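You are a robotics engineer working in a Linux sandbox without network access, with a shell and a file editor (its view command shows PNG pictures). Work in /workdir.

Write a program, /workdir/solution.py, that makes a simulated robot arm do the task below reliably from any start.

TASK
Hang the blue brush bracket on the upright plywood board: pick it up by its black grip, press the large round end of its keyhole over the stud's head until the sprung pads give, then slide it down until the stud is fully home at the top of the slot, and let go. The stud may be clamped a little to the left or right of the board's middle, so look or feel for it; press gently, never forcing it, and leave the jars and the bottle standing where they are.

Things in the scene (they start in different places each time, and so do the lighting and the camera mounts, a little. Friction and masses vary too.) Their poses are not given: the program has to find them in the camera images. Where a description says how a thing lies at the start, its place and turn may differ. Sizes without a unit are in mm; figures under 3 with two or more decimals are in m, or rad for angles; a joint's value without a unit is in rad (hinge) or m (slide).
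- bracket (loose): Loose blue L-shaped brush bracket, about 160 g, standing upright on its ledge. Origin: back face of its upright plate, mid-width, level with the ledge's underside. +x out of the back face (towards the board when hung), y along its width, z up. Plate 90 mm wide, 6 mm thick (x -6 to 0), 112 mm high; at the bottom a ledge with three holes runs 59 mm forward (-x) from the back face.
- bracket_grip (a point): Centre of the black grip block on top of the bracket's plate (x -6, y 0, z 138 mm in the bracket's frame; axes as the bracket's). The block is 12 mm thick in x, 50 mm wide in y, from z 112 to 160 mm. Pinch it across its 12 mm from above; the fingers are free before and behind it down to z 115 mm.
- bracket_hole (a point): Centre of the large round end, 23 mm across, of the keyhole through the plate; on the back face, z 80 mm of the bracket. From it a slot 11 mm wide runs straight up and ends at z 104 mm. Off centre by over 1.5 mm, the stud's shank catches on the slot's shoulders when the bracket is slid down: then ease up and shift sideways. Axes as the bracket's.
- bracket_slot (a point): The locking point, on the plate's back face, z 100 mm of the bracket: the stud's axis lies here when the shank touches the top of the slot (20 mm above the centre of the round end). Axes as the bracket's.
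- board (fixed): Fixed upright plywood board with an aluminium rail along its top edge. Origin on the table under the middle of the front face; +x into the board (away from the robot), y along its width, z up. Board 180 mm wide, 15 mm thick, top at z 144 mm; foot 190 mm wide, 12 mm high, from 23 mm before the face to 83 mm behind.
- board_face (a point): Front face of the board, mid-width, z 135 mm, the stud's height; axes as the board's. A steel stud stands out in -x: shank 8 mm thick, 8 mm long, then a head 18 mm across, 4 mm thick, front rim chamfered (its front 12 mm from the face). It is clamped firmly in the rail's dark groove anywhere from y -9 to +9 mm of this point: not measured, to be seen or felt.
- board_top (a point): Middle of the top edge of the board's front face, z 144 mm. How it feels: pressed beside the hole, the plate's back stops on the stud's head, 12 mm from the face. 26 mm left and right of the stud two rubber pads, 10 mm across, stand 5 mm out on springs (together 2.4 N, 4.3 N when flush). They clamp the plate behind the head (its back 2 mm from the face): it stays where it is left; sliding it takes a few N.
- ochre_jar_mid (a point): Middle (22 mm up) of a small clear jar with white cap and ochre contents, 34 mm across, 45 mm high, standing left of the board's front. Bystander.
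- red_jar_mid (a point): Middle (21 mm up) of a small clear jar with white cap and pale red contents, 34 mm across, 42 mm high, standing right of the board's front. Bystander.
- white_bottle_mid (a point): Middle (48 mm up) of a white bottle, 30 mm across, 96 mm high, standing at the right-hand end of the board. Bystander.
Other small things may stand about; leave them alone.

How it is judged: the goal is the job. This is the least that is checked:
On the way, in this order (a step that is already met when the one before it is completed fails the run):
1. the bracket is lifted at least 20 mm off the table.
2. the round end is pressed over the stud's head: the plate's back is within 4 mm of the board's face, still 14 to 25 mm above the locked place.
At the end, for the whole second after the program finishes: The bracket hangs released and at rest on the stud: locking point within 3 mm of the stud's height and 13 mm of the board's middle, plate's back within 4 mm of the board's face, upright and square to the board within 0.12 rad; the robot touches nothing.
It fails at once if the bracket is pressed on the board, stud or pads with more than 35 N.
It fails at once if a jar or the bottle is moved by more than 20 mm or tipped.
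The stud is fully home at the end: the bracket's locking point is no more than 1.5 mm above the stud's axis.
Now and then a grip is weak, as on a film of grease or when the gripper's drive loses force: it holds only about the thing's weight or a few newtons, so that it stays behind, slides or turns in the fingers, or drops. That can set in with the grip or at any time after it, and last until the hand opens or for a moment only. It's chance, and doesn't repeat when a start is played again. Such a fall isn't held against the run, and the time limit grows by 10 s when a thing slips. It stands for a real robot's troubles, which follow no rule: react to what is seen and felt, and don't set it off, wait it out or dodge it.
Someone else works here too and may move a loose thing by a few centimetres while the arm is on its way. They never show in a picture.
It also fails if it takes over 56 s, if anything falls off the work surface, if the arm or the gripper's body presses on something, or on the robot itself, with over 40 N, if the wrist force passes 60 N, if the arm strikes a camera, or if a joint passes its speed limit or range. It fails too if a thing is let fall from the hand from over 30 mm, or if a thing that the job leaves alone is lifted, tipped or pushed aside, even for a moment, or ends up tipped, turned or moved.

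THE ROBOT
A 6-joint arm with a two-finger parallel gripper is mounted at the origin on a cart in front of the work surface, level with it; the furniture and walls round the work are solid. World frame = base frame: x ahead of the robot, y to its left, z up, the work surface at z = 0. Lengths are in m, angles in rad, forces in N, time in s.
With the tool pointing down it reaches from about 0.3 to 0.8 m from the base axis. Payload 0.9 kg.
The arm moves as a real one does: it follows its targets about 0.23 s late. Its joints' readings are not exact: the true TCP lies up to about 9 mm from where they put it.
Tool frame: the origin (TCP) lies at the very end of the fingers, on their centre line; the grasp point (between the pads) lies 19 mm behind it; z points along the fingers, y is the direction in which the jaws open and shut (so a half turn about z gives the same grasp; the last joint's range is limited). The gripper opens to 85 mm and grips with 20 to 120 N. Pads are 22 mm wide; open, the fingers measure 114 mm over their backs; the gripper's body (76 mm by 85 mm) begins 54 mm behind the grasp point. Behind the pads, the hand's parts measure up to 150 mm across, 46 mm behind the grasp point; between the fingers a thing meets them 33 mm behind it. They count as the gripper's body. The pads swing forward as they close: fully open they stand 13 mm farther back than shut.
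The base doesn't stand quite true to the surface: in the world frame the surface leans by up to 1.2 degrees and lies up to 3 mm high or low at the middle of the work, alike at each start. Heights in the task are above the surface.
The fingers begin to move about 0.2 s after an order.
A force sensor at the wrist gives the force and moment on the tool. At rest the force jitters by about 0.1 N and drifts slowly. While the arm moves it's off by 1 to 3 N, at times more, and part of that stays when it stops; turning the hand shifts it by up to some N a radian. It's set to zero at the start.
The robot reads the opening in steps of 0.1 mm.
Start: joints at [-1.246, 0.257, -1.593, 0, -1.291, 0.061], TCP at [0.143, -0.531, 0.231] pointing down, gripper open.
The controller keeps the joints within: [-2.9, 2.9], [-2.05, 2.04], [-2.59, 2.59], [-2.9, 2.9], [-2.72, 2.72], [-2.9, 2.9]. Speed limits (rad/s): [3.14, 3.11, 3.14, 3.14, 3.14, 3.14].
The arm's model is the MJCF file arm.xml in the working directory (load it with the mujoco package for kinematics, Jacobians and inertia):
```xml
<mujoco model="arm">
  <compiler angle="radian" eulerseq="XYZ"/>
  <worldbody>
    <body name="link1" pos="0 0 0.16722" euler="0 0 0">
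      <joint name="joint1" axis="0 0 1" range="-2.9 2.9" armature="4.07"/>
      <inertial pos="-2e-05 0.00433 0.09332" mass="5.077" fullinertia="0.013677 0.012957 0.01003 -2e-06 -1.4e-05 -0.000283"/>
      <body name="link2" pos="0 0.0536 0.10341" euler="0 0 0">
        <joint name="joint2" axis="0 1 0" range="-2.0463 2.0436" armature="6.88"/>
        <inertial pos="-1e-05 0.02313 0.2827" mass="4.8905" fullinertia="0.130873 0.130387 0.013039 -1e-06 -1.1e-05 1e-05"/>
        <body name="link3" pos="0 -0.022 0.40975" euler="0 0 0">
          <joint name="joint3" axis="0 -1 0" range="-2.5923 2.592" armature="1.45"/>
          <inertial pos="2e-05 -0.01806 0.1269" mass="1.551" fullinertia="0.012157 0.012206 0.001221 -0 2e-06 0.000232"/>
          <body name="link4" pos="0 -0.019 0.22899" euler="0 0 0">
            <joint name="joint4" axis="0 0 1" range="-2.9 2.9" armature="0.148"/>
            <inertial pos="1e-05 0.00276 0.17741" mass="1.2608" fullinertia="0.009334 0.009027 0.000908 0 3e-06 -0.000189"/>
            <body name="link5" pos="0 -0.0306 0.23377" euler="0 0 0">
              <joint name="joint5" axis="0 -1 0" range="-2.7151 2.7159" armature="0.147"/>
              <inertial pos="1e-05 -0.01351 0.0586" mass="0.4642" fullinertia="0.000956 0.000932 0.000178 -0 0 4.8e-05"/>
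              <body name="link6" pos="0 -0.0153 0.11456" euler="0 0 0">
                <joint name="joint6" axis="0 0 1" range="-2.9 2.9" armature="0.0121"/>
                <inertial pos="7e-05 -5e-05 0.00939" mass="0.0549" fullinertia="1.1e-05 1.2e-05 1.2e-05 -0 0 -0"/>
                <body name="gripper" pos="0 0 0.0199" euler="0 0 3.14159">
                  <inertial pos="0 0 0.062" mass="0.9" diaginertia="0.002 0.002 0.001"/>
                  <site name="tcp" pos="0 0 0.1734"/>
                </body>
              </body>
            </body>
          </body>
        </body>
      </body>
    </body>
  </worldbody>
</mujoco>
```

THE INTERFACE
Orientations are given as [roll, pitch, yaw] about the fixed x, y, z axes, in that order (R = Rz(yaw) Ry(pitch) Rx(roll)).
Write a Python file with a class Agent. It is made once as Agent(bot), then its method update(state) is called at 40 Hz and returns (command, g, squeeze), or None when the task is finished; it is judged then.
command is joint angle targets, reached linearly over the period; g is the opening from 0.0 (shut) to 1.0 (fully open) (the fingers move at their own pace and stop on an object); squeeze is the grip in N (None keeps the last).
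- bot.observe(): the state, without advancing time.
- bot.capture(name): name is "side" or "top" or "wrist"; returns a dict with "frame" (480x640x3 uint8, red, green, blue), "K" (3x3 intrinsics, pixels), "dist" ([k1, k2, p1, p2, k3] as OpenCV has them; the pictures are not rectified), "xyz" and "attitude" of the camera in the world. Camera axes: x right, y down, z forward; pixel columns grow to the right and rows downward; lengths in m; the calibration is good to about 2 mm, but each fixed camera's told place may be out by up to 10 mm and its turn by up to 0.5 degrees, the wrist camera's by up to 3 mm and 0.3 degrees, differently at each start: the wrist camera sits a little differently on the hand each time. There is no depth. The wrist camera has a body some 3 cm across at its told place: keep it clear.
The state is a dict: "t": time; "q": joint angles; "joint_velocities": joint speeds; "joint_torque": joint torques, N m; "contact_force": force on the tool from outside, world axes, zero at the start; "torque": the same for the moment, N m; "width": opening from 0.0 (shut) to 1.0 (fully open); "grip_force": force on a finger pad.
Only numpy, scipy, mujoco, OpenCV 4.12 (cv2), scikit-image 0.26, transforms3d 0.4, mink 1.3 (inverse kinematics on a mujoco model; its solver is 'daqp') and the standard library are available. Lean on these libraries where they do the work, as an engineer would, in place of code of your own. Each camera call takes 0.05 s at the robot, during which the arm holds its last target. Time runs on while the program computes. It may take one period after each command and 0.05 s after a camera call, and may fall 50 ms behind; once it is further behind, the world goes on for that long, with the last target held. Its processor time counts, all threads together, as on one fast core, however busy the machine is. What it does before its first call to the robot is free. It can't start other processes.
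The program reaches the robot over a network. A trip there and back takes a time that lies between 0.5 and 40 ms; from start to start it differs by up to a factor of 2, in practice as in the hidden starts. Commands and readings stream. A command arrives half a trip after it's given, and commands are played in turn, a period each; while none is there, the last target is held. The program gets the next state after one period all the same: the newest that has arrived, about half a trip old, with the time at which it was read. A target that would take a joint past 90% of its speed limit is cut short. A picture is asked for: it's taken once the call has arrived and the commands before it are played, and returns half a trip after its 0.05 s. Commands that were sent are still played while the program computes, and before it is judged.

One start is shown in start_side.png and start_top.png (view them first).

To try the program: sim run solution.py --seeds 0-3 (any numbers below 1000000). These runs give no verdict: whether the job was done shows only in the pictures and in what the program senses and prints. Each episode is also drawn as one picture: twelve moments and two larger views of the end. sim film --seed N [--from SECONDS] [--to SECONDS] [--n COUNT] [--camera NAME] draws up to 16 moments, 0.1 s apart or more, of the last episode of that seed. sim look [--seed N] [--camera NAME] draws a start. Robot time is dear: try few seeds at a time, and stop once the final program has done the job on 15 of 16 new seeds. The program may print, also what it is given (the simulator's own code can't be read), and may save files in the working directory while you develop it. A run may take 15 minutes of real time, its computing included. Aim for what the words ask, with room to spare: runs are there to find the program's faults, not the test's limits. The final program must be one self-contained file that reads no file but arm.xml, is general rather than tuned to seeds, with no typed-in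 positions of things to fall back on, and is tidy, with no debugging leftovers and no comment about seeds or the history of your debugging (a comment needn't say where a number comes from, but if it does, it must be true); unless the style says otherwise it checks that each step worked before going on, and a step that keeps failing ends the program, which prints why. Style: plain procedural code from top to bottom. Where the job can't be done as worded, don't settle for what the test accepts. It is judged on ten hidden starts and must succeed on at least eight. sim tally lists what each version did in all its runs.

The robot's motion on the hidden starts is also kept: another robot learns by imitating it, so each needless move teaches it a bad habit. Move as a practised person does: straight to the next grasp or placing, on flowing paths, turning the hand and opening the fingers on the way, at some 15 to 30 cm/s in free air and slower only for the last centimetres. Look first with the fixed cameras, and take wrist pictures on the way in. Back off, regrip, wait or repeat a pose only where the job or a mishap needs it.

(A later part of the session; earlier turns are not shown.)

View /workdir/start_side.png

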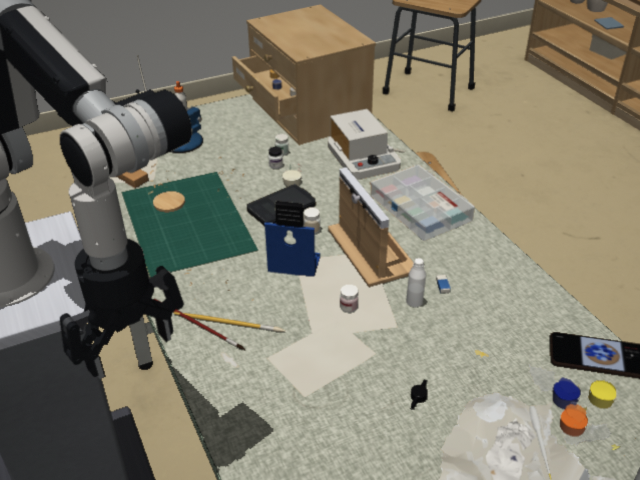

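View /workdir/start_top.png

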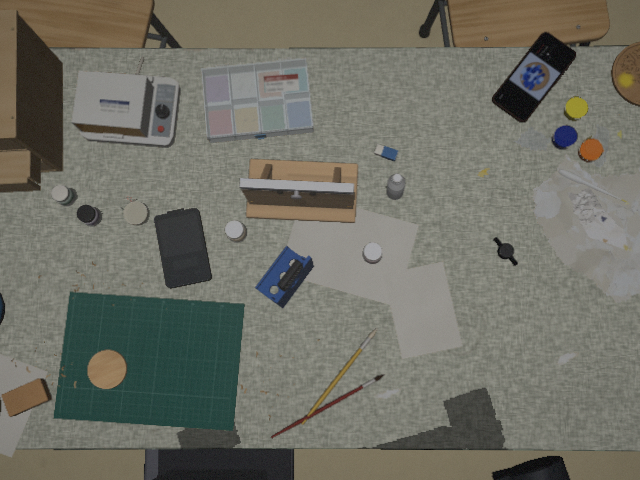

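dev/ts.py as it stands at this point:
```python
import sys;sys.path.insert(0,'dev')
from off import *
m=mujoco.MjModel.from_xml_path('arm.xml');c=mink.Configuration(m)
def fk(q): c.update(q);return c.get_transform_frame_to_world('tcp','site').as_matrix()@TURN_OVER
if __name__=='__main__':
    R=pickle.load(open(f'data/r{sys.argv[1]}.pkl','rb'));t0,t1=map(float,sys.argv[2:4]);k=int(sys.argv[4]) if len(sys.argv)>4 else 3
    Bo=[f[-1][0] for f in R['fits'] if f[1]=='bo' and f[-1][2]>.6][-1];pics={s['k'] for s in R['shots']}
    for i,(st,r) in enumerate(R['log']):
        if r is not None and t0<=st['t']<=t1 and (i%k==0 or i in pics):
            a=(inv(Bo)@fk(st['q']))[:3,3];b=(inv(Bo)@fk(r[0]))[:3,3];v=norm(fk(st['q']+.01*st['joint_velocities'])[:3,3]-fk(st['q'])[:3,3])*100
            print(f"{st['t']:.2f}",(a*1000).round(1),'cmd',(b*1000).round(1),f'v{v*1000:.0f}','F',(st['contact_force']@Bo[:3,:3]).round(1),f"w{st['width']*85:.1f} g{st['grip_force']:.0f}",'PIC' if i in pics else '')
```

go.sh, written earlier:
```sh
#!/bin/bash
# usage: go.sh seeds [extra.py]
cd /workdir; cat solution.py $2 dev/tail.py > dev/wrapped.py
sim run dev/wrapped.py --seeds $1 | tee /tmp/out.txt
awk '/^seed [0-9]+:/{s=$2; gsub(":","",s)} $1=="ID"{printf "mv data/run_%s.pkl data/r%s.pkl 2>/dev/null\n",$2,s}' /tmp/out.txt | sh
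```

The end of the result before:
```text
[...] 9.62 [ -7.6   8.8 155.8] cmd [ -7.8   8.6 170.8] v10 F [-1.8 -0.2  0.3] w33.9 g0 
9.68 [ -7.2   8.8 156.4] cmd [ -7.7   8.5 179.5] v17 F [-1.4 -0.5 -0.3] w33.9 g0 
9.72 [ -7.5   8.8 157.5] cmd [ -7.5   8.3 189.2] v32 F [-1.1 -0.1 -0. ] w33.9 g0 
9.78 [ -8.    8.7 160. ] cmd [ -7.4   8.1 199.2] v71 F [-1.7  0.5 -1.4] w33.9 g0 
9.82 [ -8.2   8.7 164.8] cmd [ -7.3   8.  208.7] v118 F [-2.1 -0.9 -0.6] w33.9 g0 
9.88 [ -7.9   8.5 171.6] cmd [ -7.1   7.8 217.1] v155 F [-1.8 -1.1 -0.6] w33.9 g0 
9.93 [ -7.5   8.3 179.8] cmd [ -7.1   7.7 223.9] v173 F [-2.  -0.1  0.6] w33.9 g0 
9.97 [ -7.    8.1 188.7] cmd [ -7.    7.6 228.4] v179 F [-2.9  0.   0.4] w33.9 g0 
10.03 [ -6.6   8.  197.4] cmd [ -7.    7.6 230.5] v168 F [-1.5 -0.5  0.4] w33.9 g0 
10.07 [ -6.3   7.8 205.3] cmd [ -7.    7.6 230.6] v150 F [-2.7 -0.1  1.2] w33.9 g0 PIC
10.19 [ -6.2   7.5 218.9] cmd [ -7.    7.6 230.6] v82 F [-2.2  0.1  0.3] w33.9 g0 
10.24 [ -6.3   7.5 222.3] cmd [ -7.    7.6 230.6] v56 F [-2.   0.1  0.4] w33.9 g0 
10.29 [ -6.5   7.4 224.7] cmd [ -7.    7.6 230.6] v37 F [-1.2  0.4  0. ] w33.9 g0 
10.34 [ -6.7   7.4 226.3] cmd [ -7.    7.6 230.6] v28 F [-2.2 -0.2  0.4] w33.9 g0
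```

```bash
cd /workdir && sim run solution.py --seeds 104-107 | grep -v "printed"
```

```text
seed 104: ran (11.14 s)
  peaks (forces smoothed over 0.04 s; joint_speed as a share of its limit): {'wrist_N': 16.2, 'joint_speed': 0.34}
      9.8 s  the bracket hangs, seen 2.9 mm from the face and -0.6 mm from home
seed 105: ran (15.14 s)
  peaks (forces smoothed over 0.04 s; joint_speed as a share of its limit): {'wrist_N': 14.18, 'joint_speed': 0.28}; upsets: ['bracket was moved 29 mm at 1.9 s']
      4.0 s  the grip has gone weak; picking it up afresh
     13.8 s  the bracket hangs, seen 2.9 mm from the face and -1.1 mm from home
seed 106: ran (13.4 s, 0.07 s of it while the program computed)
  peaks (forces smoothed over 0.04 s; joint_speed as a share of its limit): {'wrist_N': 15.17, 'joint_speed': 0.61}
     12.1 s  the bracket hangs, seen 2.5 mm from the face and +0.5 mm from home
seed 107: ran (12.1 s)
  peaks (forces smoothed over 0.04 s; joint_speed as a share of its limit): {'wrist_N': 14.61, 'joint_speed': 0.62}
     10.8 s  the bracket hangs, seen 3.0 mm from the face and -0.9 mm from home
seed 104 drawn, picture: /workdir/pics/film_61_104.png
seed 105 drawn, picture: /workdir/pics/film_61_105.png
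seed 106 drawn, picture: /workdir/pics/film_61_106.png
seed 107 drawn, picture: /workdir/pics/film_61_107.png
4 run
```

View /workdir/pics/film_61_105.png

```bash
cd /workdir && sim run solution.py --seeds 108-111 | grep -v "printed"
```

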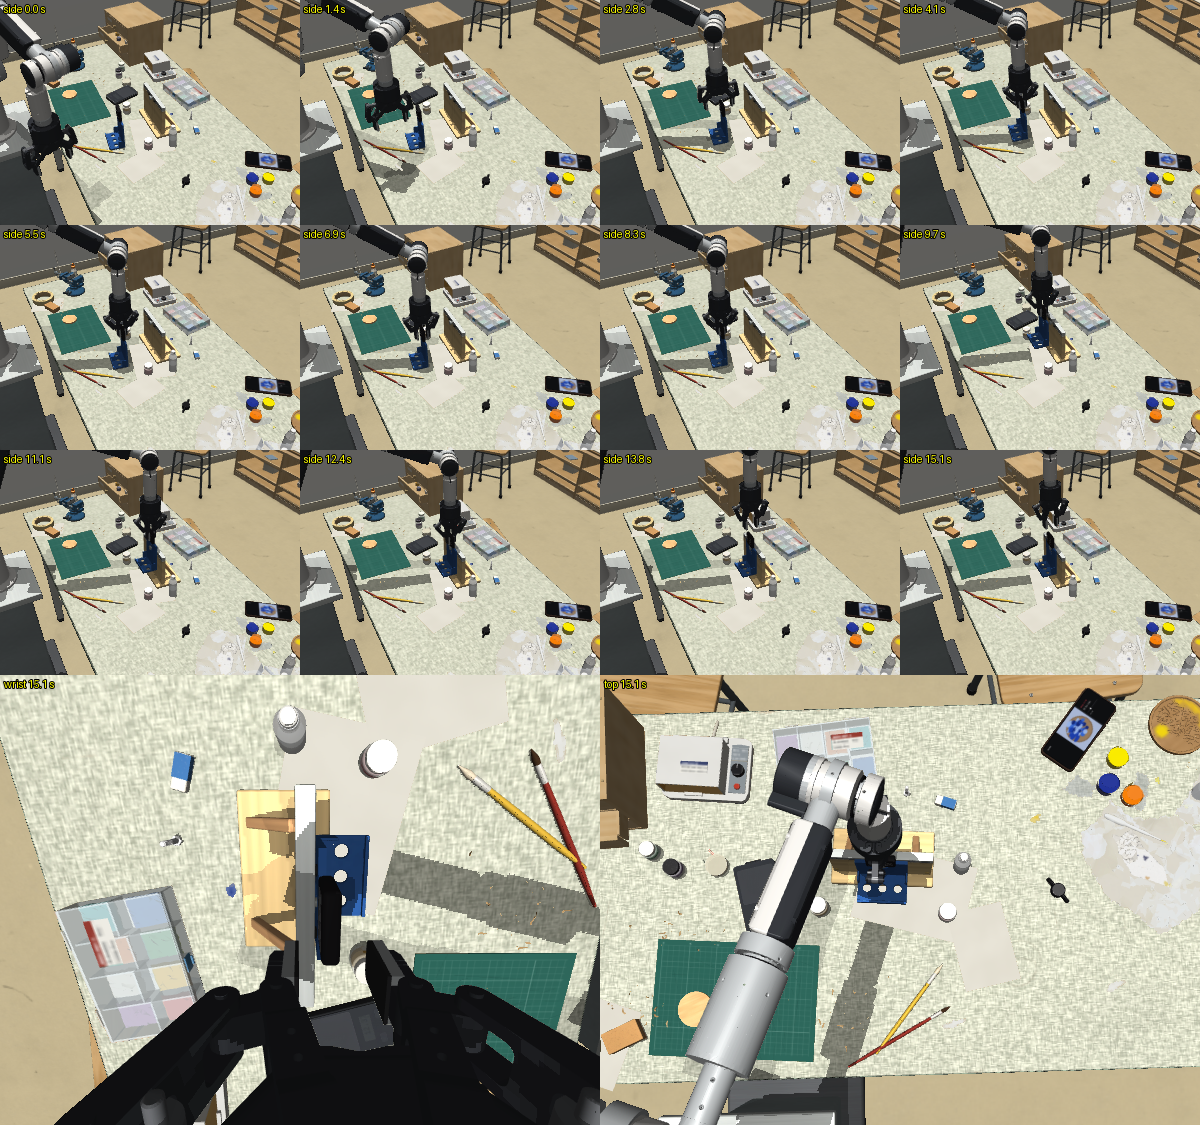

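```text
seed 108: ran (11.67 s)
  peaks (forces smoothed over 0.04 s; joint_speed as a share of its limit): {'wrist_N': 11.65, 'joint_speed': 0.35}; upsets: ['bracket was moved 27 mm at 1.6 s']
     10.3 s  the bracket hangs, seen 2.0 mm from the face and -0.8 mm from home
seed 109: ran (11.64 s)
  peaks (forces smoothed over 0.04 s; joint_speed as a share of its limit): {'wrist_N': 15.96, 'joint_speed': 0.6}
     10.3 s  the bracket hangs, seen 3.4 mm from the face and -1.1 mm from home
seed 110: ran (14.55 s)
  peaks (forces smoothed over 0.04 s; joint_speed as a share of its limit): {'wrist_N': 12.18, 'joint_speed': 0.2}
      9.3 s  the fingers slid with the bracket -1 mm above home; gripping again
     13.2 s  the bracket hangs, seen 2.9 mm from the face and -2.5 mm from home
seed 111: ran (11.4 s)
  peaks (forces smoothed over 0.04 s; joint_speed as a share of its limit): {'wrist_N': 14.85, 'joint_speed': 0.56}
     10.1 s  the bracket hangs, seen 2.3 mm from the face and -0.7 mm from home
seed 108 drawn, picture: /workdir/pics/film_65_108.png
seed 109 drawn, picture: /workdir/pics/film_65_109.png
seed 110 drawn, picture: /workdir/pics/film_65_110.png
seed 111 drawn, picture: /workdir/pics/film_65_111.png
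4 run
```

```bash
cd /workdir && cp pics/film_65_110.png /tmp/f110.png; dev/go.sh 105,110 | grep -v "printed\|drawn" | cut -c1-220
```

View /workdir/pics/film_65_110.png

```text
seed 105: ran (13.97 s)
  peaks (forces smoothed over 0.04 s; joint_speed as a share of its limit): {'wrist_N': 13.42, 'joint_speed': 0.28}; upsets: ['bracket was moved 29 mm at 1.9 s']
      3.7 s     .pick -> None fk [129.5 -31.3 -31.1] held [   -6.6    -0.    121.6    -0.6    -0.1 -1570.8]
      4.8 s     .carry -> None fk [94.4 29.4  6.8] held [   -4.4     0.2   121.5     4.5     2.6 -1572.8]
      6.8 s     .press_flush -> True fk [ 0.6 19.8 -0.1] held [   -4.5     0.3   121.5     5.7    -0.2 -1571.8] F [-6.4 -0.3  3.7]
      8.7 s     .slide_down -> False fk [ 0.7 -4.   0.1] held [   -4.5     0.3   121.5     5.7    -0.2 -1571.8] F [-5.2  0.1  7.7]
      8.7 s  the fingers slid with the bracket -0 mm above home; gripping again
     10.6 s     .regrip_on_stud -> None fk [3.  0.1 0.1] held [   -4.1     0.2   122.1     0.3    -0.7 -1570. ] F [ 1.4  0.9 -4.9]
     11.0 s     .press_flush -> True fk [ 1.1 -0.3 -0.5] held [   -4.1     0.2   122.1     0.3    -0.7 -1570. ] F [-6.2  3.8  1.8]
     11.3 s     .slide_down -> True fk [ 1.1 -0.4 -0.5] held [   -4.1     0.2   122.1     0.3    -0.7 -1570. ] F [-8.6  4.6  7.3]
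     12.7 s  the bracket hangs, seen 3.3 mm from the face and -2.0 mm from home
    ID 43099 found 1br0.97 1bo0.97 2br1.00 3br1.00 4br1.00 5br0.93 6br0.93 6bo0.93 7br0.93 7bo0.96 8br0.98 9br0.95 10br0.99 11br0.99
seed 110: ran (11.52 s)
  peaks (forces smoothed over 0.04 s; joint_speed as a share of its limit): {'wrist_N': 13.14, 'joint_speed': 0.2}
      3.7 s     .pick -> None fk [146.5 -31.9  32.7] held [   -5.9    -0.2   122.3     0.3    -0.6 -1571.1]
      4.9 s     .carry -> None fk [121.5  27.3 -11. ] held [   -7.1    -0.    122.3     6.1    -2.  -1570.2]
      7.4 s     .press_flush -> True fk [ 0.4 19.8 -0.3] held [   -7.1     0.2   122.3     7.1    -5.  -1569.3] F [-6.3 -0.8  2.1]
      8.9 s     .slide_down -> True fk [ 0.4 -0.8  0.2] held [   -7.1     0.2   122.3     7.1    -5.  -1569.3] F [-7.   0.5 10.5]
     10.2 s  the bracket hangs, seen 2.7 mm from the face and -1.3 mm from home
    ID 43235 found 1br1.00 1bo0.96 2br1.00 3br1.00 4br1.00 5br0.96 6br0.96 6bo0.95 7br0.95 7bo0.97 8br0.98 9br0.98
2 run
```

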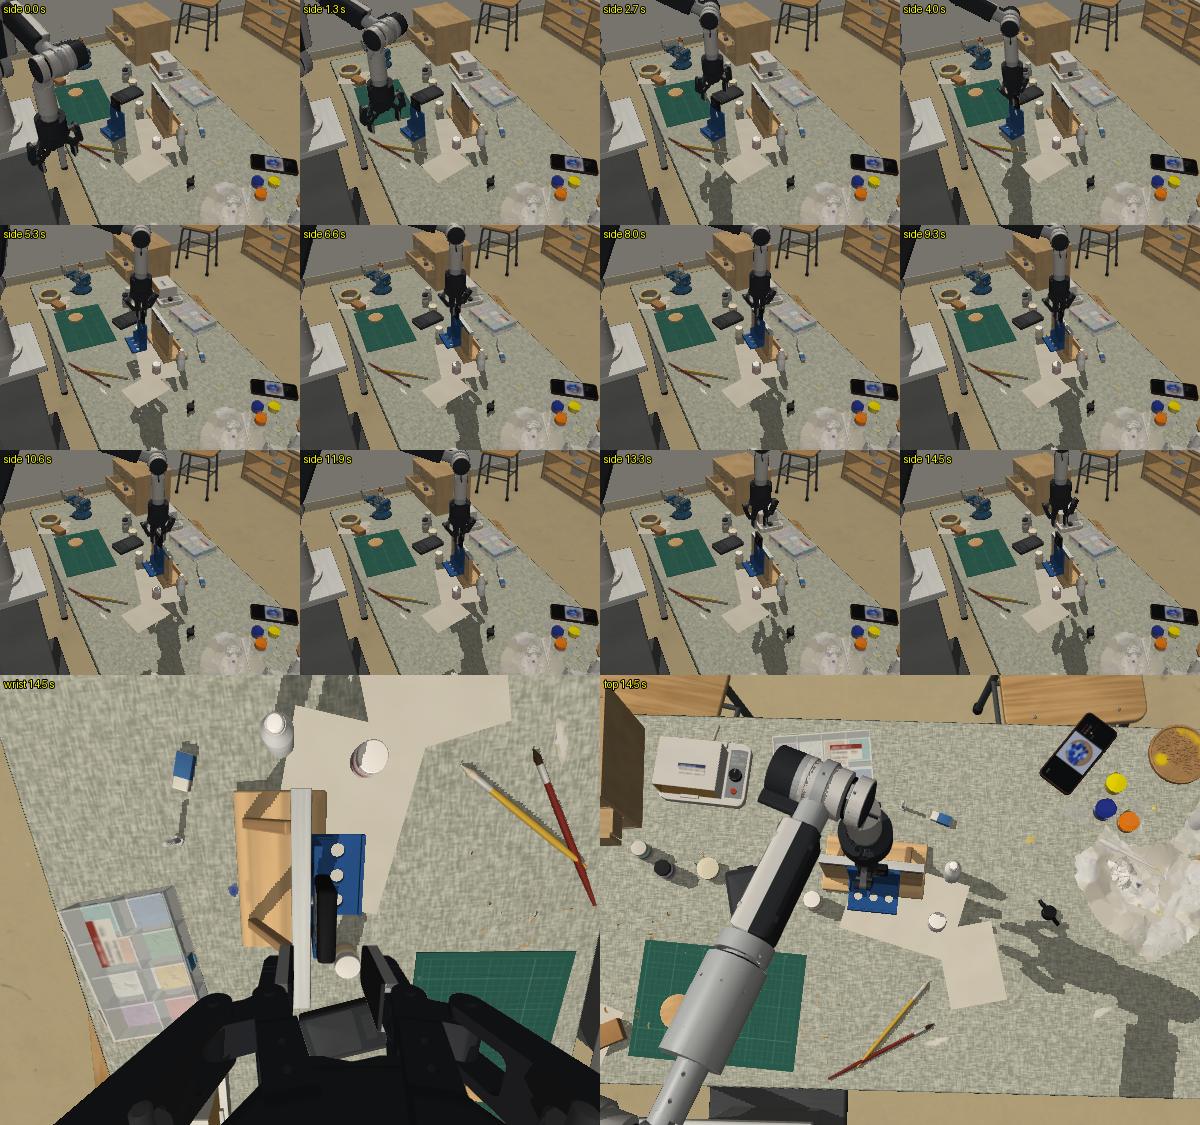

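```bash
cd /workdir && python dev/ts.py 105 3.4 8.8 6; python dev/ts.py 12 5.8 10 8
```

```text
3.47 [-132.4  -19.9  119.2] cmd [-130.8  -20.1  120. ] v5 F [ 1.1 -0.3 -0.1] w38.6 g0 
3.62 [-131.7  -20.   119.5] cmd [-130.8  -20.1  120. ] v17 F [ 1.1 -0.1  1.5] w14.8 g0 
3.77 [-131.3  -20.1  119.6] cmd [-130.7  -20.3  129.5] v5 F [ 1.4 -0.4 -1.8] w11.1 g79 
3.92 [-131.3  -20.1  121.9] cmd [-130.3  -20.8  157. ] v49 F [ 1.4 -0.4 -2.5] w11.0 g78 
4.07 [-131.   -20.5  138.7] cmd [-130.   -16.8  180.1] v161 F [ 0.7 -0.5 -1.7] w11.3 g58 
4.09 [-130.7  -20.6  142.8] cmd [-130.   -15.4  181.9] v168 F [ 1.  -0.2 -2.3] w11.3 g58 PIC
4.28 [-129.5  -19.   169.1] cmd [-130.2   -6.2  183.3] v91 F [ 1.4 -0.1 -0.6] w11.3 g57 
4.43 [-129.9  -12.5  178. ] cmd [-122.9    4.3  183.1] v67 F [ 1.1 -1.1 -1.7] w11.3 g57 
4.58 [-126.5   -3.2  182.1] cmd [-98.7   8.4 181.6] v91 F [ 0.8  0.2 -2.6] w11.3 g57 
4.73 [-111.3    3.4  185.3] cmd [-69.8   8.1 179.8] v138 F [ 2.2 -0.4 -1.5] w11.3 g57 
4.83 [-96.6   5.7 183.9] cmd [-55.1   7.8 178.9] v160 F [ 0.4  0.4 -2.5] w11.3 g57 PIC
4.95 [-78.6   6.9 182.2] cmd [-49.7   7.4 178.4] v136 F [ 1.  -0.6 -2. ] w11.3 g57 
5.10 [-61.6   7.4 180.6] cmd [-38.9   4.3 176.7] v105 F [ 1.4  0.2 -1.9] w11.3 g57 
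5.25 [-48.1   6.6 178.7] cmd [-28.5   0.6 174.8] v84 F [ 1.2  0.3 -2.4] w11.3 g57 
5.38 [-38.6   4.2 176.9] cmd [-24.3  -0.9 174.1] v76 F [ 0.5 -0.6 -2. ] w11.3 g57 PIC
5.47 [-32.9   2.3 175.6] cmd [-24.3  -0.9 174.1] v57 F [ 1.7 -0.9 -2.4] w11.3 g57 
5.62 [-27.6   0.4 174.5] cmd [-23.6  -1.1 174.4] v21 F [ 1.3 -0.2 -2.1] w11.3 g57 
5.77 [-25.9  -0.3 174.6] cmd [-20.1  -1.2 174.6] v11 F [ 1.3  0.1 -1.6] w11.3 g57 
5.92 [-23.   -0.7 174.9] cmd [-15.   -1.2 174.6] v27 F [ 0.9 -0.2 -1.8] w11.3 g57 
6.07 [-18.4  -1.1 174.8] cmd [-10.   -1.2 174.6] v36 F [ 0.8  0.2 -1.5] w11.3 g57 
6.22 [-12.8  -1.4 174.5] cmd [ -6.1  -1.2 174.6] v32 F [ 1.3 -0.3 -2.6] w11.3 g57 
6.37 [ -9.7  -1.3 174.4] cmd [ -4.3  -1.2 174.6] v14 F [-1.7 -0.1 -0.2] w11.3 g57 
6.52 [ -6.9  -1.3 174.4] cmd [ -3.7  -1.2 174.6] v14 F [-2.5 -0.4 -0.2] w11.3 g57 
6.67 [ -5.3  -1.3 174.4] cmd [ -2.9  -1.2 174.6] v10 F [-3.1 -0.6  0.5] w11.3 g57 
6.82 [ -4.8  -1.3 174.4] cmd [ -2.5  -1.2 174.6] v2 F [-5.3 -0.7  1.6] w11.3 g57 
6.97 [ -4.6  -1.3 174.3] cmd [ -2.5  -1.2 170.8] v2 F [-7.1  0.1  3.2] w11.3 g58 
7.12 [ -4.7  -1.3 173.5] cmd [ -2.6  -1.2 166.3] v13 F [-6.  -0.8  3.6] w11.3 g57 
7.27 [ -4.4  -1.4 171.5] cmd [ -2.8  -1.2 161.8] v15 F [-10.6   0.1   5.5] w11.3 g57 
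7.42 [ -4.4  -1.5 167.7] cmd [ -3.4  -1.2 157.8] v28 F [-10.8  -0.4   5.2] w11.3 g57 
7.57 [ -4.5  -1.5 163.5] cmd [ -4.2  -1.2 154.9] v26 F [-11.1  -0.3   5.5] w11.3 g58 
7.72 [ -4.7  -1.4 160.2] cmd [ -4.8  -1.2 153.1] v20 F [-9.4 -0.5  4.7] w11.3 g57 
7.87 [ -4.7  -1.3 157.8] cmd [ -5.4  -1.2 151.7] v15 F [-8.1 -0.1  5.4] w11.3 g57 
8.02 [ -4.8  -1.2 156. ] cmd [ -5.8  -1.2 150.3] v9 F [-7.1 -0.6  4.9] w11.3 g57 
8.17 [ -4.9  -1.2 154.5] cmd [ -6.2  -1.2 149. ] v10 F [-6.  -0.6  3.5] w11.3 g57 
8.32 [ -4.9  -1.1 153.4] cmd [ -6.4  -1.2 147.6] v5 F [-6.  -0.4  5.4] w11.3 g57 
8.47 [ -5.   -1.1 152.4] cmd [ -6.6  -1.2 146.3] v10 F [-5.   0.   5.5] w11.3 g57 
8.62 [ -5.  -1. 151.] cmd [ -6.7  -1.2 144.9] v8 F [-4.2 -0.   5.4] w11.3 g57 
8.69 [ -5.   -1.  150.3] cmd [ -5.   -1.  150.5] v7 F [-4.4 -0.1  5.6] w11.3 g57 PIC
5.97 [-99.1 -57.8 120.5] cmd [-98.4 -56.7 120.7] v10 F [ 1.  -0.4  0.2] w39.9 g0 
6.04 [-99.2 -57.8 120.5] cmd [-98.4 -56.7 120.7] v2 F [ 0.7 -0.3  0. ] w39.9 g0 PIC
6.23 [-98.9 -57.9 120.6] cmd [-98.5 -56.8 120.4] v1 F [ 0.7 -0.8  0.2] w39.9 g0 
6.43 [-98.9 -57.9 120.5] cmd [-98.5 -56.8 120.3] v4 F [ 1.1 -0.9 -0.2] w25.5 g0 
6.63 [-98.6 -57.8 120.5] cmd [-98.4 -56.9 129.7] v2 F [ 1.  -1.4  1.3] w11.1 g79 
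6.83 [-100.2  -56.8  125.1] cmd [-98.  -57.  166.7] v89 F [ 0.1 -0.7 -3.3] w11.1 g78 
6.96 [-98.9 -57.  142.5] cmd [-98.1 -54.8 182. ] v170 F [ 0.7  1.4 -2.1] w11.3 g57 PIC
7.10 [-97.4 -56.7 164.5] cmd [-98.3 -52.3 183.3] v118 F [ 1.  -0.2 -0.9] w11.3 g56 
7.30 [-97.9 -53.2 178.5] cmd [-99.4 -42.  183.4] v47 F [ 0.6 -2.1 -1. ] w11.3 g56 
7.50 [-97.  -45.3 184.2] cmd [-100.8  -28.6  183.5] v56 F [ 2.2 -0.5 -1. ] w11.3 g56 
7.70 [-97.6 -33.3 185.9] cmd [-99.1 -15.1 183.4] v69 F [ 2.3 -0.4 -1.2] w11.3 g56 
7.90 [-96.3 -19.6 186.2] cmd [-84.9  -4.7 182.1] v70 F [ 2.  -0.2 -2.5] w11.3 g56 
8.10 [-87.4  -7.6 186.7] cmd [-65.9   0.4 180.4] v92 F [ 0.5  0.1 -1.6] w11.3 g56 
8.25 [-75.2  -2.1 185.6] cmd [-55.7   0.6 179.5] v85 F [ 3.7  0.7 -2.1] w11.3 g56 PIC
8.36 [-66.8   0.1 184.5] cmd [-52.9   0.5 179.2] v69 F [ 2.6  0.5 -2.1] w11.3 g56 
8.56 [-55.8   0.6 182.2] cmd [-39.7  -1.5 177.4] v56 F [ 1.1  0.6 -1.6] w11.3 g56 
8.76 [-43.5  -1.  178.8] cmd [-27.1  -3.5 175.7] v70 F [ 2.6  1.  -2.2] w11.3 g56 
8.81 [-40.2  -1.5 178.1] cmd [-25.9  -3.7 175.6] v69 F [ 2.   0.8 -1.6] w11.3 g56 PIC
9.03 [-29.9  -3.1 175.8] cmd [-24.4  -3.8 175.5] v30 F [ 2.5  0.6 -1.8] w11.3 g56 
9.22 [-25.6  -3.6 175.9] cmd [-19.3  -3.8 175.5] v20 F [ 2.1 -0.  -1.7] w11.3 g56 
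9.43 [-20.7  -3.8 175.8] cmd [-12.5  -3.8 175.5] v27 F [ 1.3  0.1 -2.4] w11.3 g56 
9.62 [-14.5  -3.8 175.6] cmd [ -6.7  -3.8 175.5] v32 F [ 2.3  0.8 -1.4] w11.3 g56 
9.82 [ -9.7  -3.8 175.3] cmd [ -4.3  -3.8 175.5] v16 F [-0.7  0.7 -1. ] w11.3 g56
```

```bash
cd /workdir && sim run solution.py --seeds 112-115 | grep -v "printed"; md5sum solution.py
```

```text
seed 112: ran (11.2 s)
  peaks (forces smoothed over 0.04 s; joint_speed as a share of its limit): {'wrist_N': 12.93, 'joint_speed': 0.25}
      9.9 s  the bracket hangs, seen 3.9 mm from the face and -0.4 mm from home
seed 113: ran (19.8 s)
  peaks (forces smoothed over 0.04 s; joint_speed as a share of its limit): {'wrist_N': 15.25, 'joint_speed': 0.56}
      4.5 s  the grip has gone weak; picking it up afresh
      9.5 s  the bracket has slid 5 mm in the fingers; picking it up afresh
     18.5 s  the bracket hangs, seen 3.3 mm from the face and +0.5 mm from home
seed 114: ran (11.8 s)
  peaks (forces smoothed over 0.04 s; joint_speed as a share of its limit): {'wrist_N': 13.0, 'joint_speed': 0.33}
     10.5 s  the bracket hangs, seen 2.5 mm from the face and -2.6 mm from home
seed 115: ran (12.67 s)
  peaks (forces smoothed over 0.04 s; joint_speed as a share of its limit): {'wrist_N': 16.35, 'joint_speed': 0.6}
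     11.4 s  the bracket hangs, seen 2.9 mm from the face and +0.6 mm from home
seed 112 drawn, picture: /workdir/pics/film_71_112.png
seed 113 drawn, picture: /workdir/pics/film_71_113.png
seed 114 drawn, picture: /workdir/pics/film_71_114.png
seed 115 drawn, picture: /workdir/pics/film_71_115.png
4 run
8a88dabf942dc9e90e94efd4b787b458  solution.py
```

```bash
cd /workdir && python - <<'E'
import cv2,numpy as np
fs={**{s:56 for s in range(100,104)},**{s:61 for s in range(104,108)},**{s:65 for s in range(108,112)},**{s:71 for s in range(112,116)}}
tiles=[]
for s,k in fs.items():
    im=cv2.imread(f'pics/film_{k}_{s}.png')
    a=cv2.resize(im[50:175,100:225],(225,225),interpolation=cv2.INTER_CUBIC)
    b=cv2.resize(im[500:625,1000:1125],(225,225),interpolation=cv2.INTER_CUBIC)
    t=np.hstack([a,b]); cv2.putText(t,str(s),(4,218),0,.7,(0,0,255),2); tiles.append(t)
cv2.imwrite('/tmp/m.png',np.vstack([np.hstack(tiles[i:i+4]) for i in range(0,16,4)]))
E
sim tally | tail -30
```

View /tmp/m.png

View /workdir/pics/film_71_113.png

View /workdir/pics/film_71_112.png

```text
versions 1-12: 36 runs
version 13, dev/wrapped.py: 1 runs, on seeds 5; peak wrist force 22 N, highest fall 35 mm, largest shift of a thing to be left alone 0 mm
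version 14, dev/wrapped.py: 3 runs, on seeds 4-6; peak wrist force 8 N, highest fall 49 mm, largest shift of a thing to be left alone 76 mm
version 15, dev/wrapped.py: 1 runs, on seeds 7; peak wrist force 21 N, highest fall 22 mm, largest shift of a thing to be left alone 0 mm
version 16, dev/wrapped.py: 2 runs, on seeds 5-6; peak wrist force 21 N, highest fall 42 mm, largest shift of a thing to be left alone 0 mm
version 17, dev/wrapped.py: 1 runs, on seeds 10; peak wrist force 51 N, highest fall 0 mm, largest shift of a thing to be left alone 1 mm
version 18, dev/wrapped.py: 1 runs, on seeds 1; peak wrist force 18 N, highest fall 0 mm, largest shift of a thing to be left alone 0 mm
version 19, dev/wrapped.py: 1 runs, on seeds 7; peak wrist force 22 N, highest fall 0 mm, largest shift of a thing to be left alone 0 mm
version 20, dev/wrapped.py: 4 runs, on seeds 11-14; peak wrist force 14 N, highest fall 0 mm, largest shift of a thing to be left alone 1 mm
version 21, dev/wrapped.py: 1 runs, on seeds 10; peak wrist force 14 N, highest fall 0 mm, largest shift of a thing to be left alone 1 mm
version 22, dev/wrapped.py: 1 runs, on seeds 12; peak wrist force 19 N, highest fall 0 mm, largest shift of a thing to be left alone 0 mm
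version 23, solution.py as it stands: 16 runs, on seeds 100-115; peak wrist force 16 N, highest fall 0 mm, largest shift of a thing to be left alone 1 mm
version 24, dev/wrapped.py: 3 runs, on seeds 100,105,110; peak wrist force 14 N, highest fall 0 mm, largest shift of a thing to be left alone 1 mm
```

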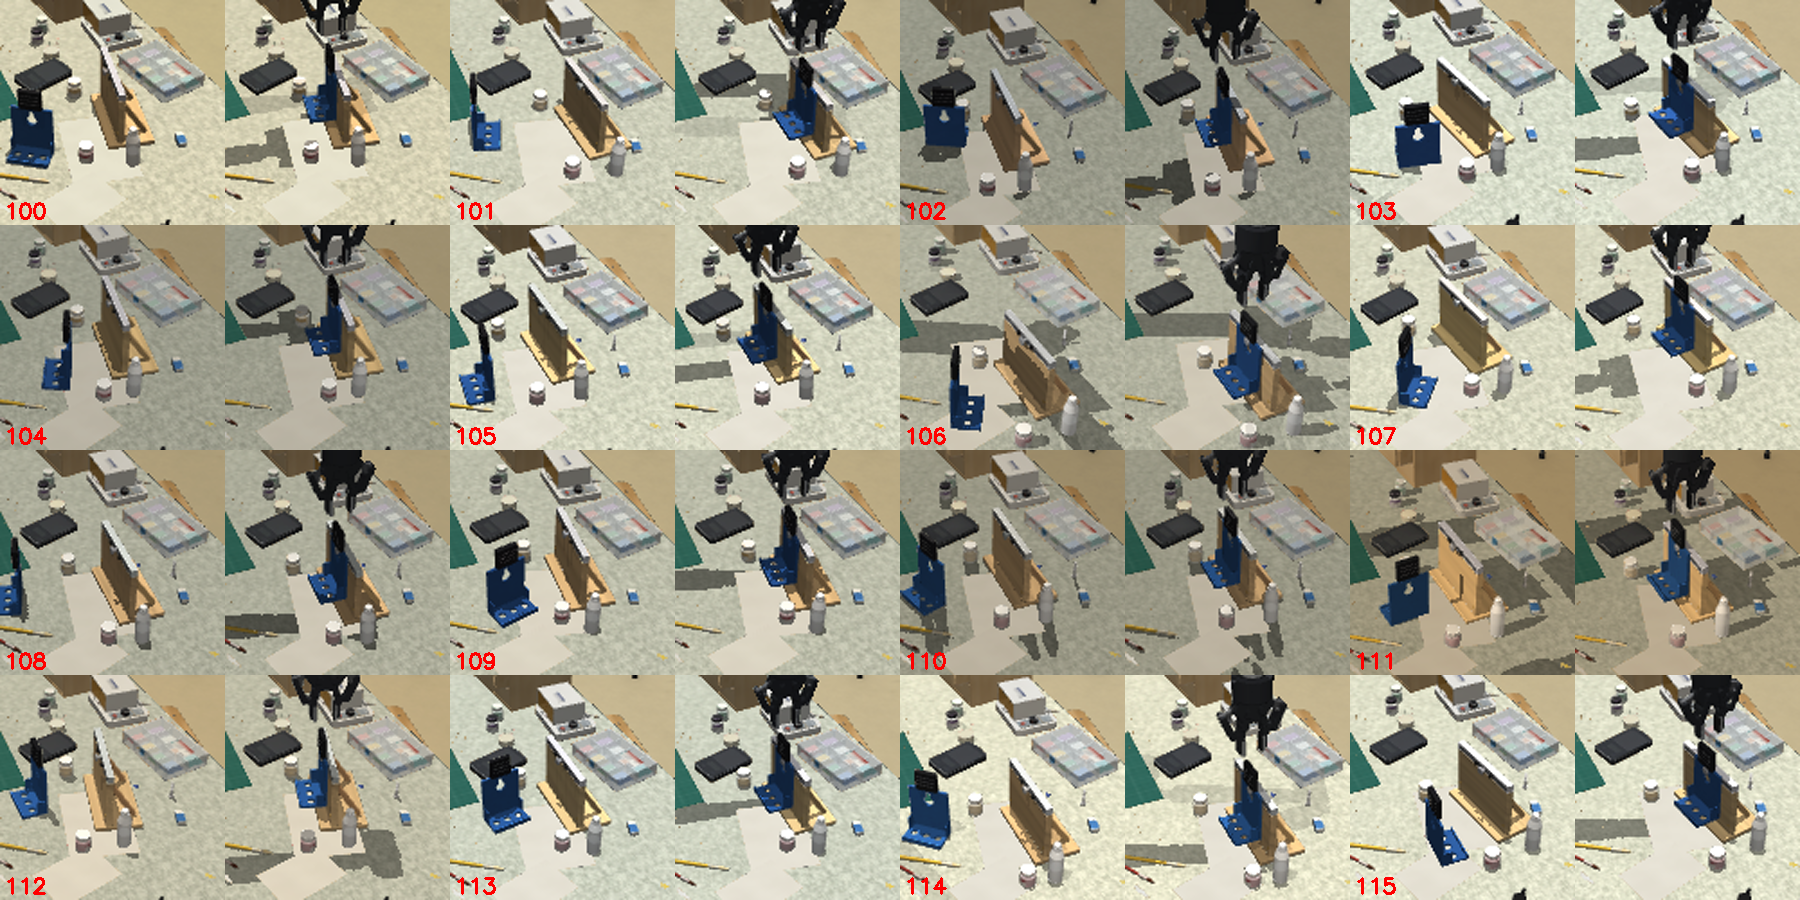

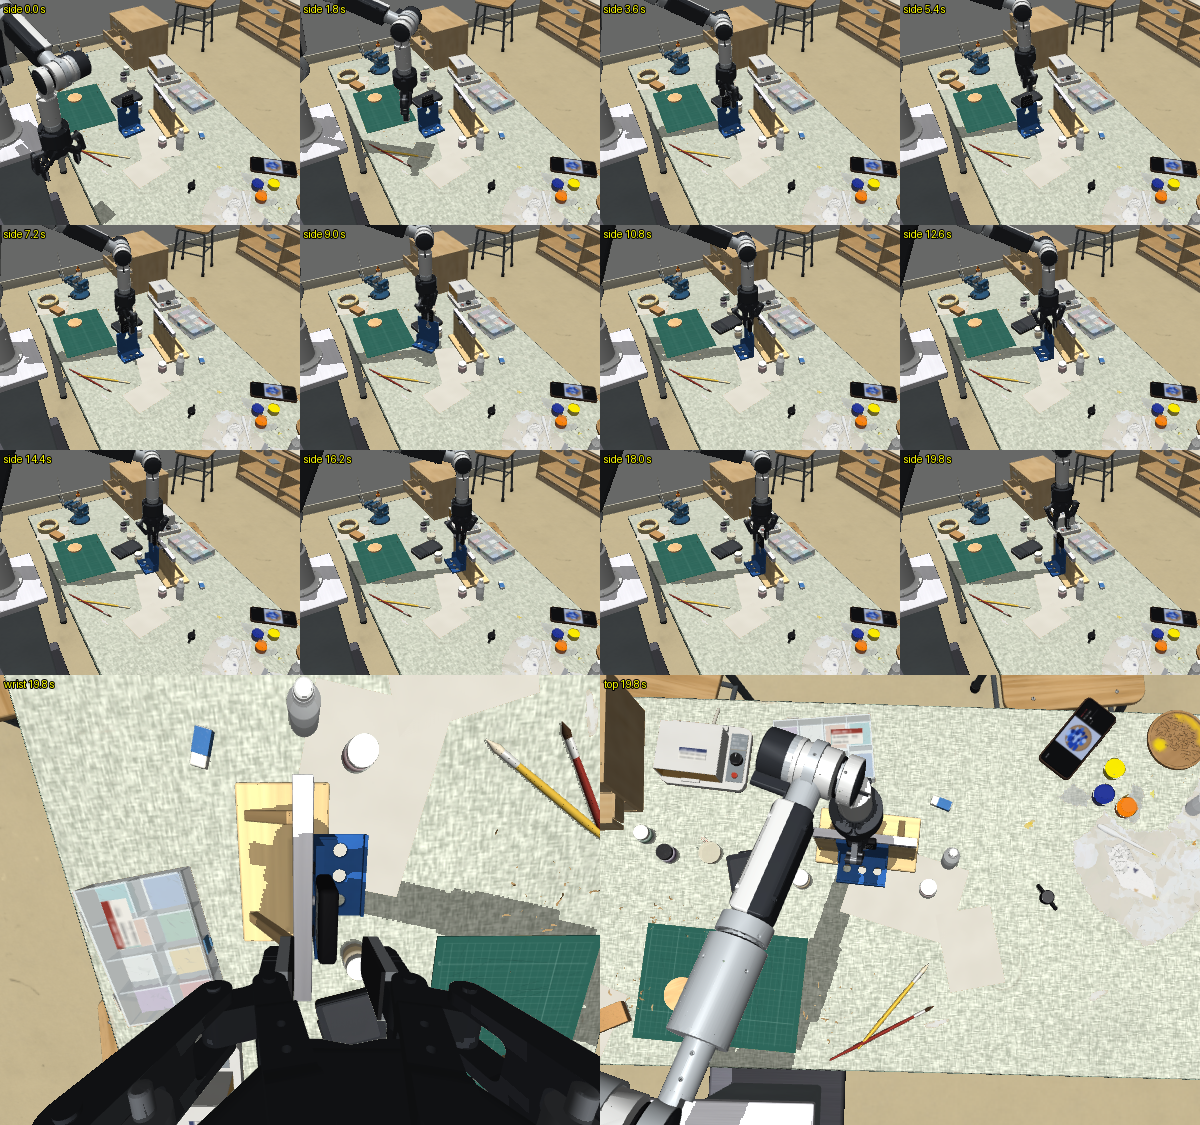

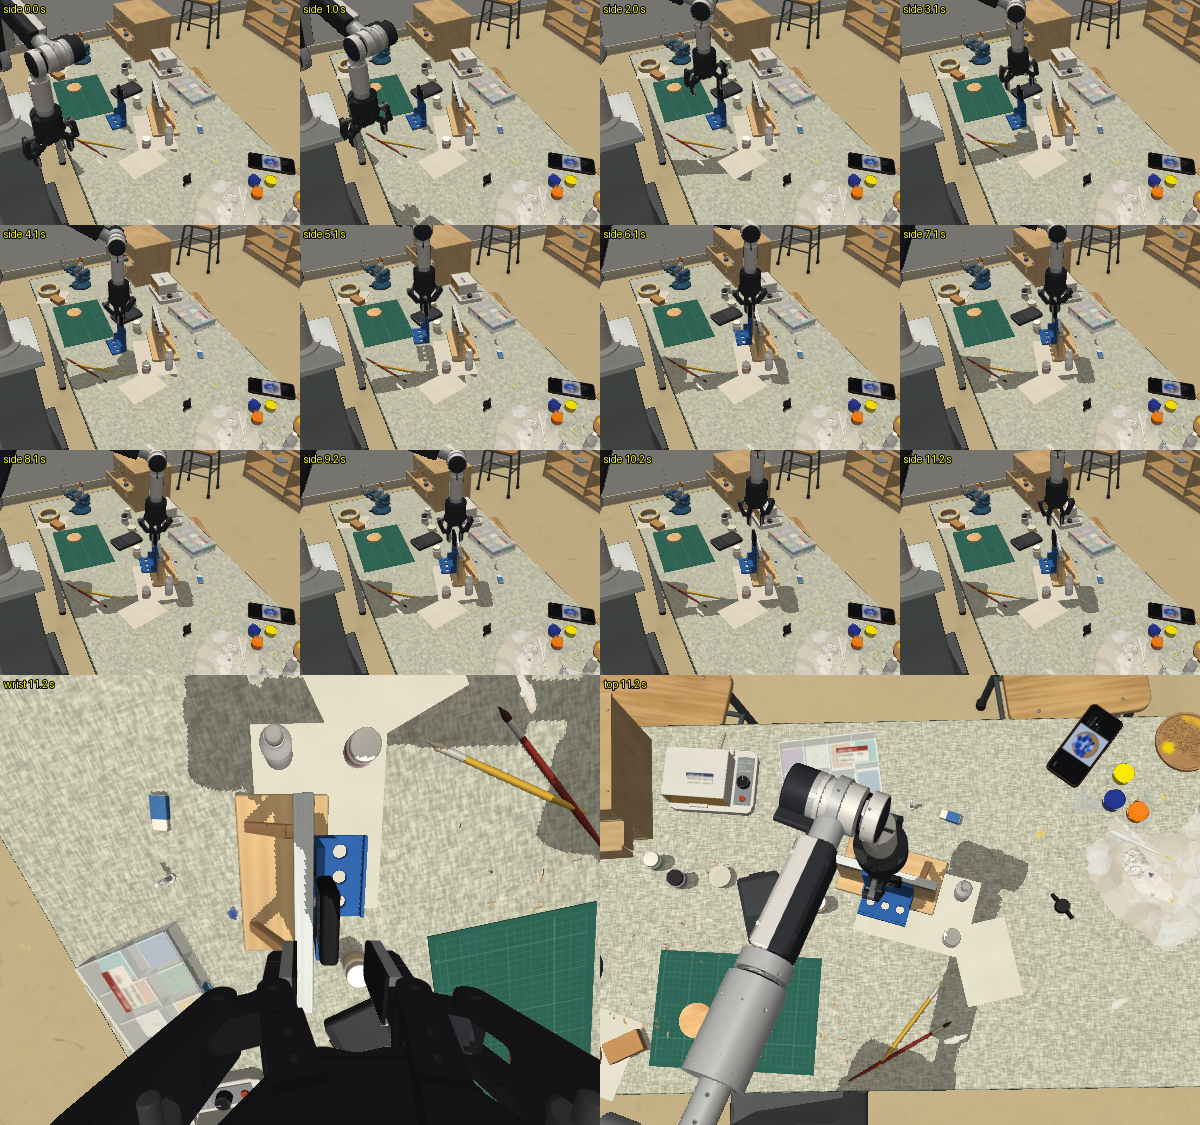

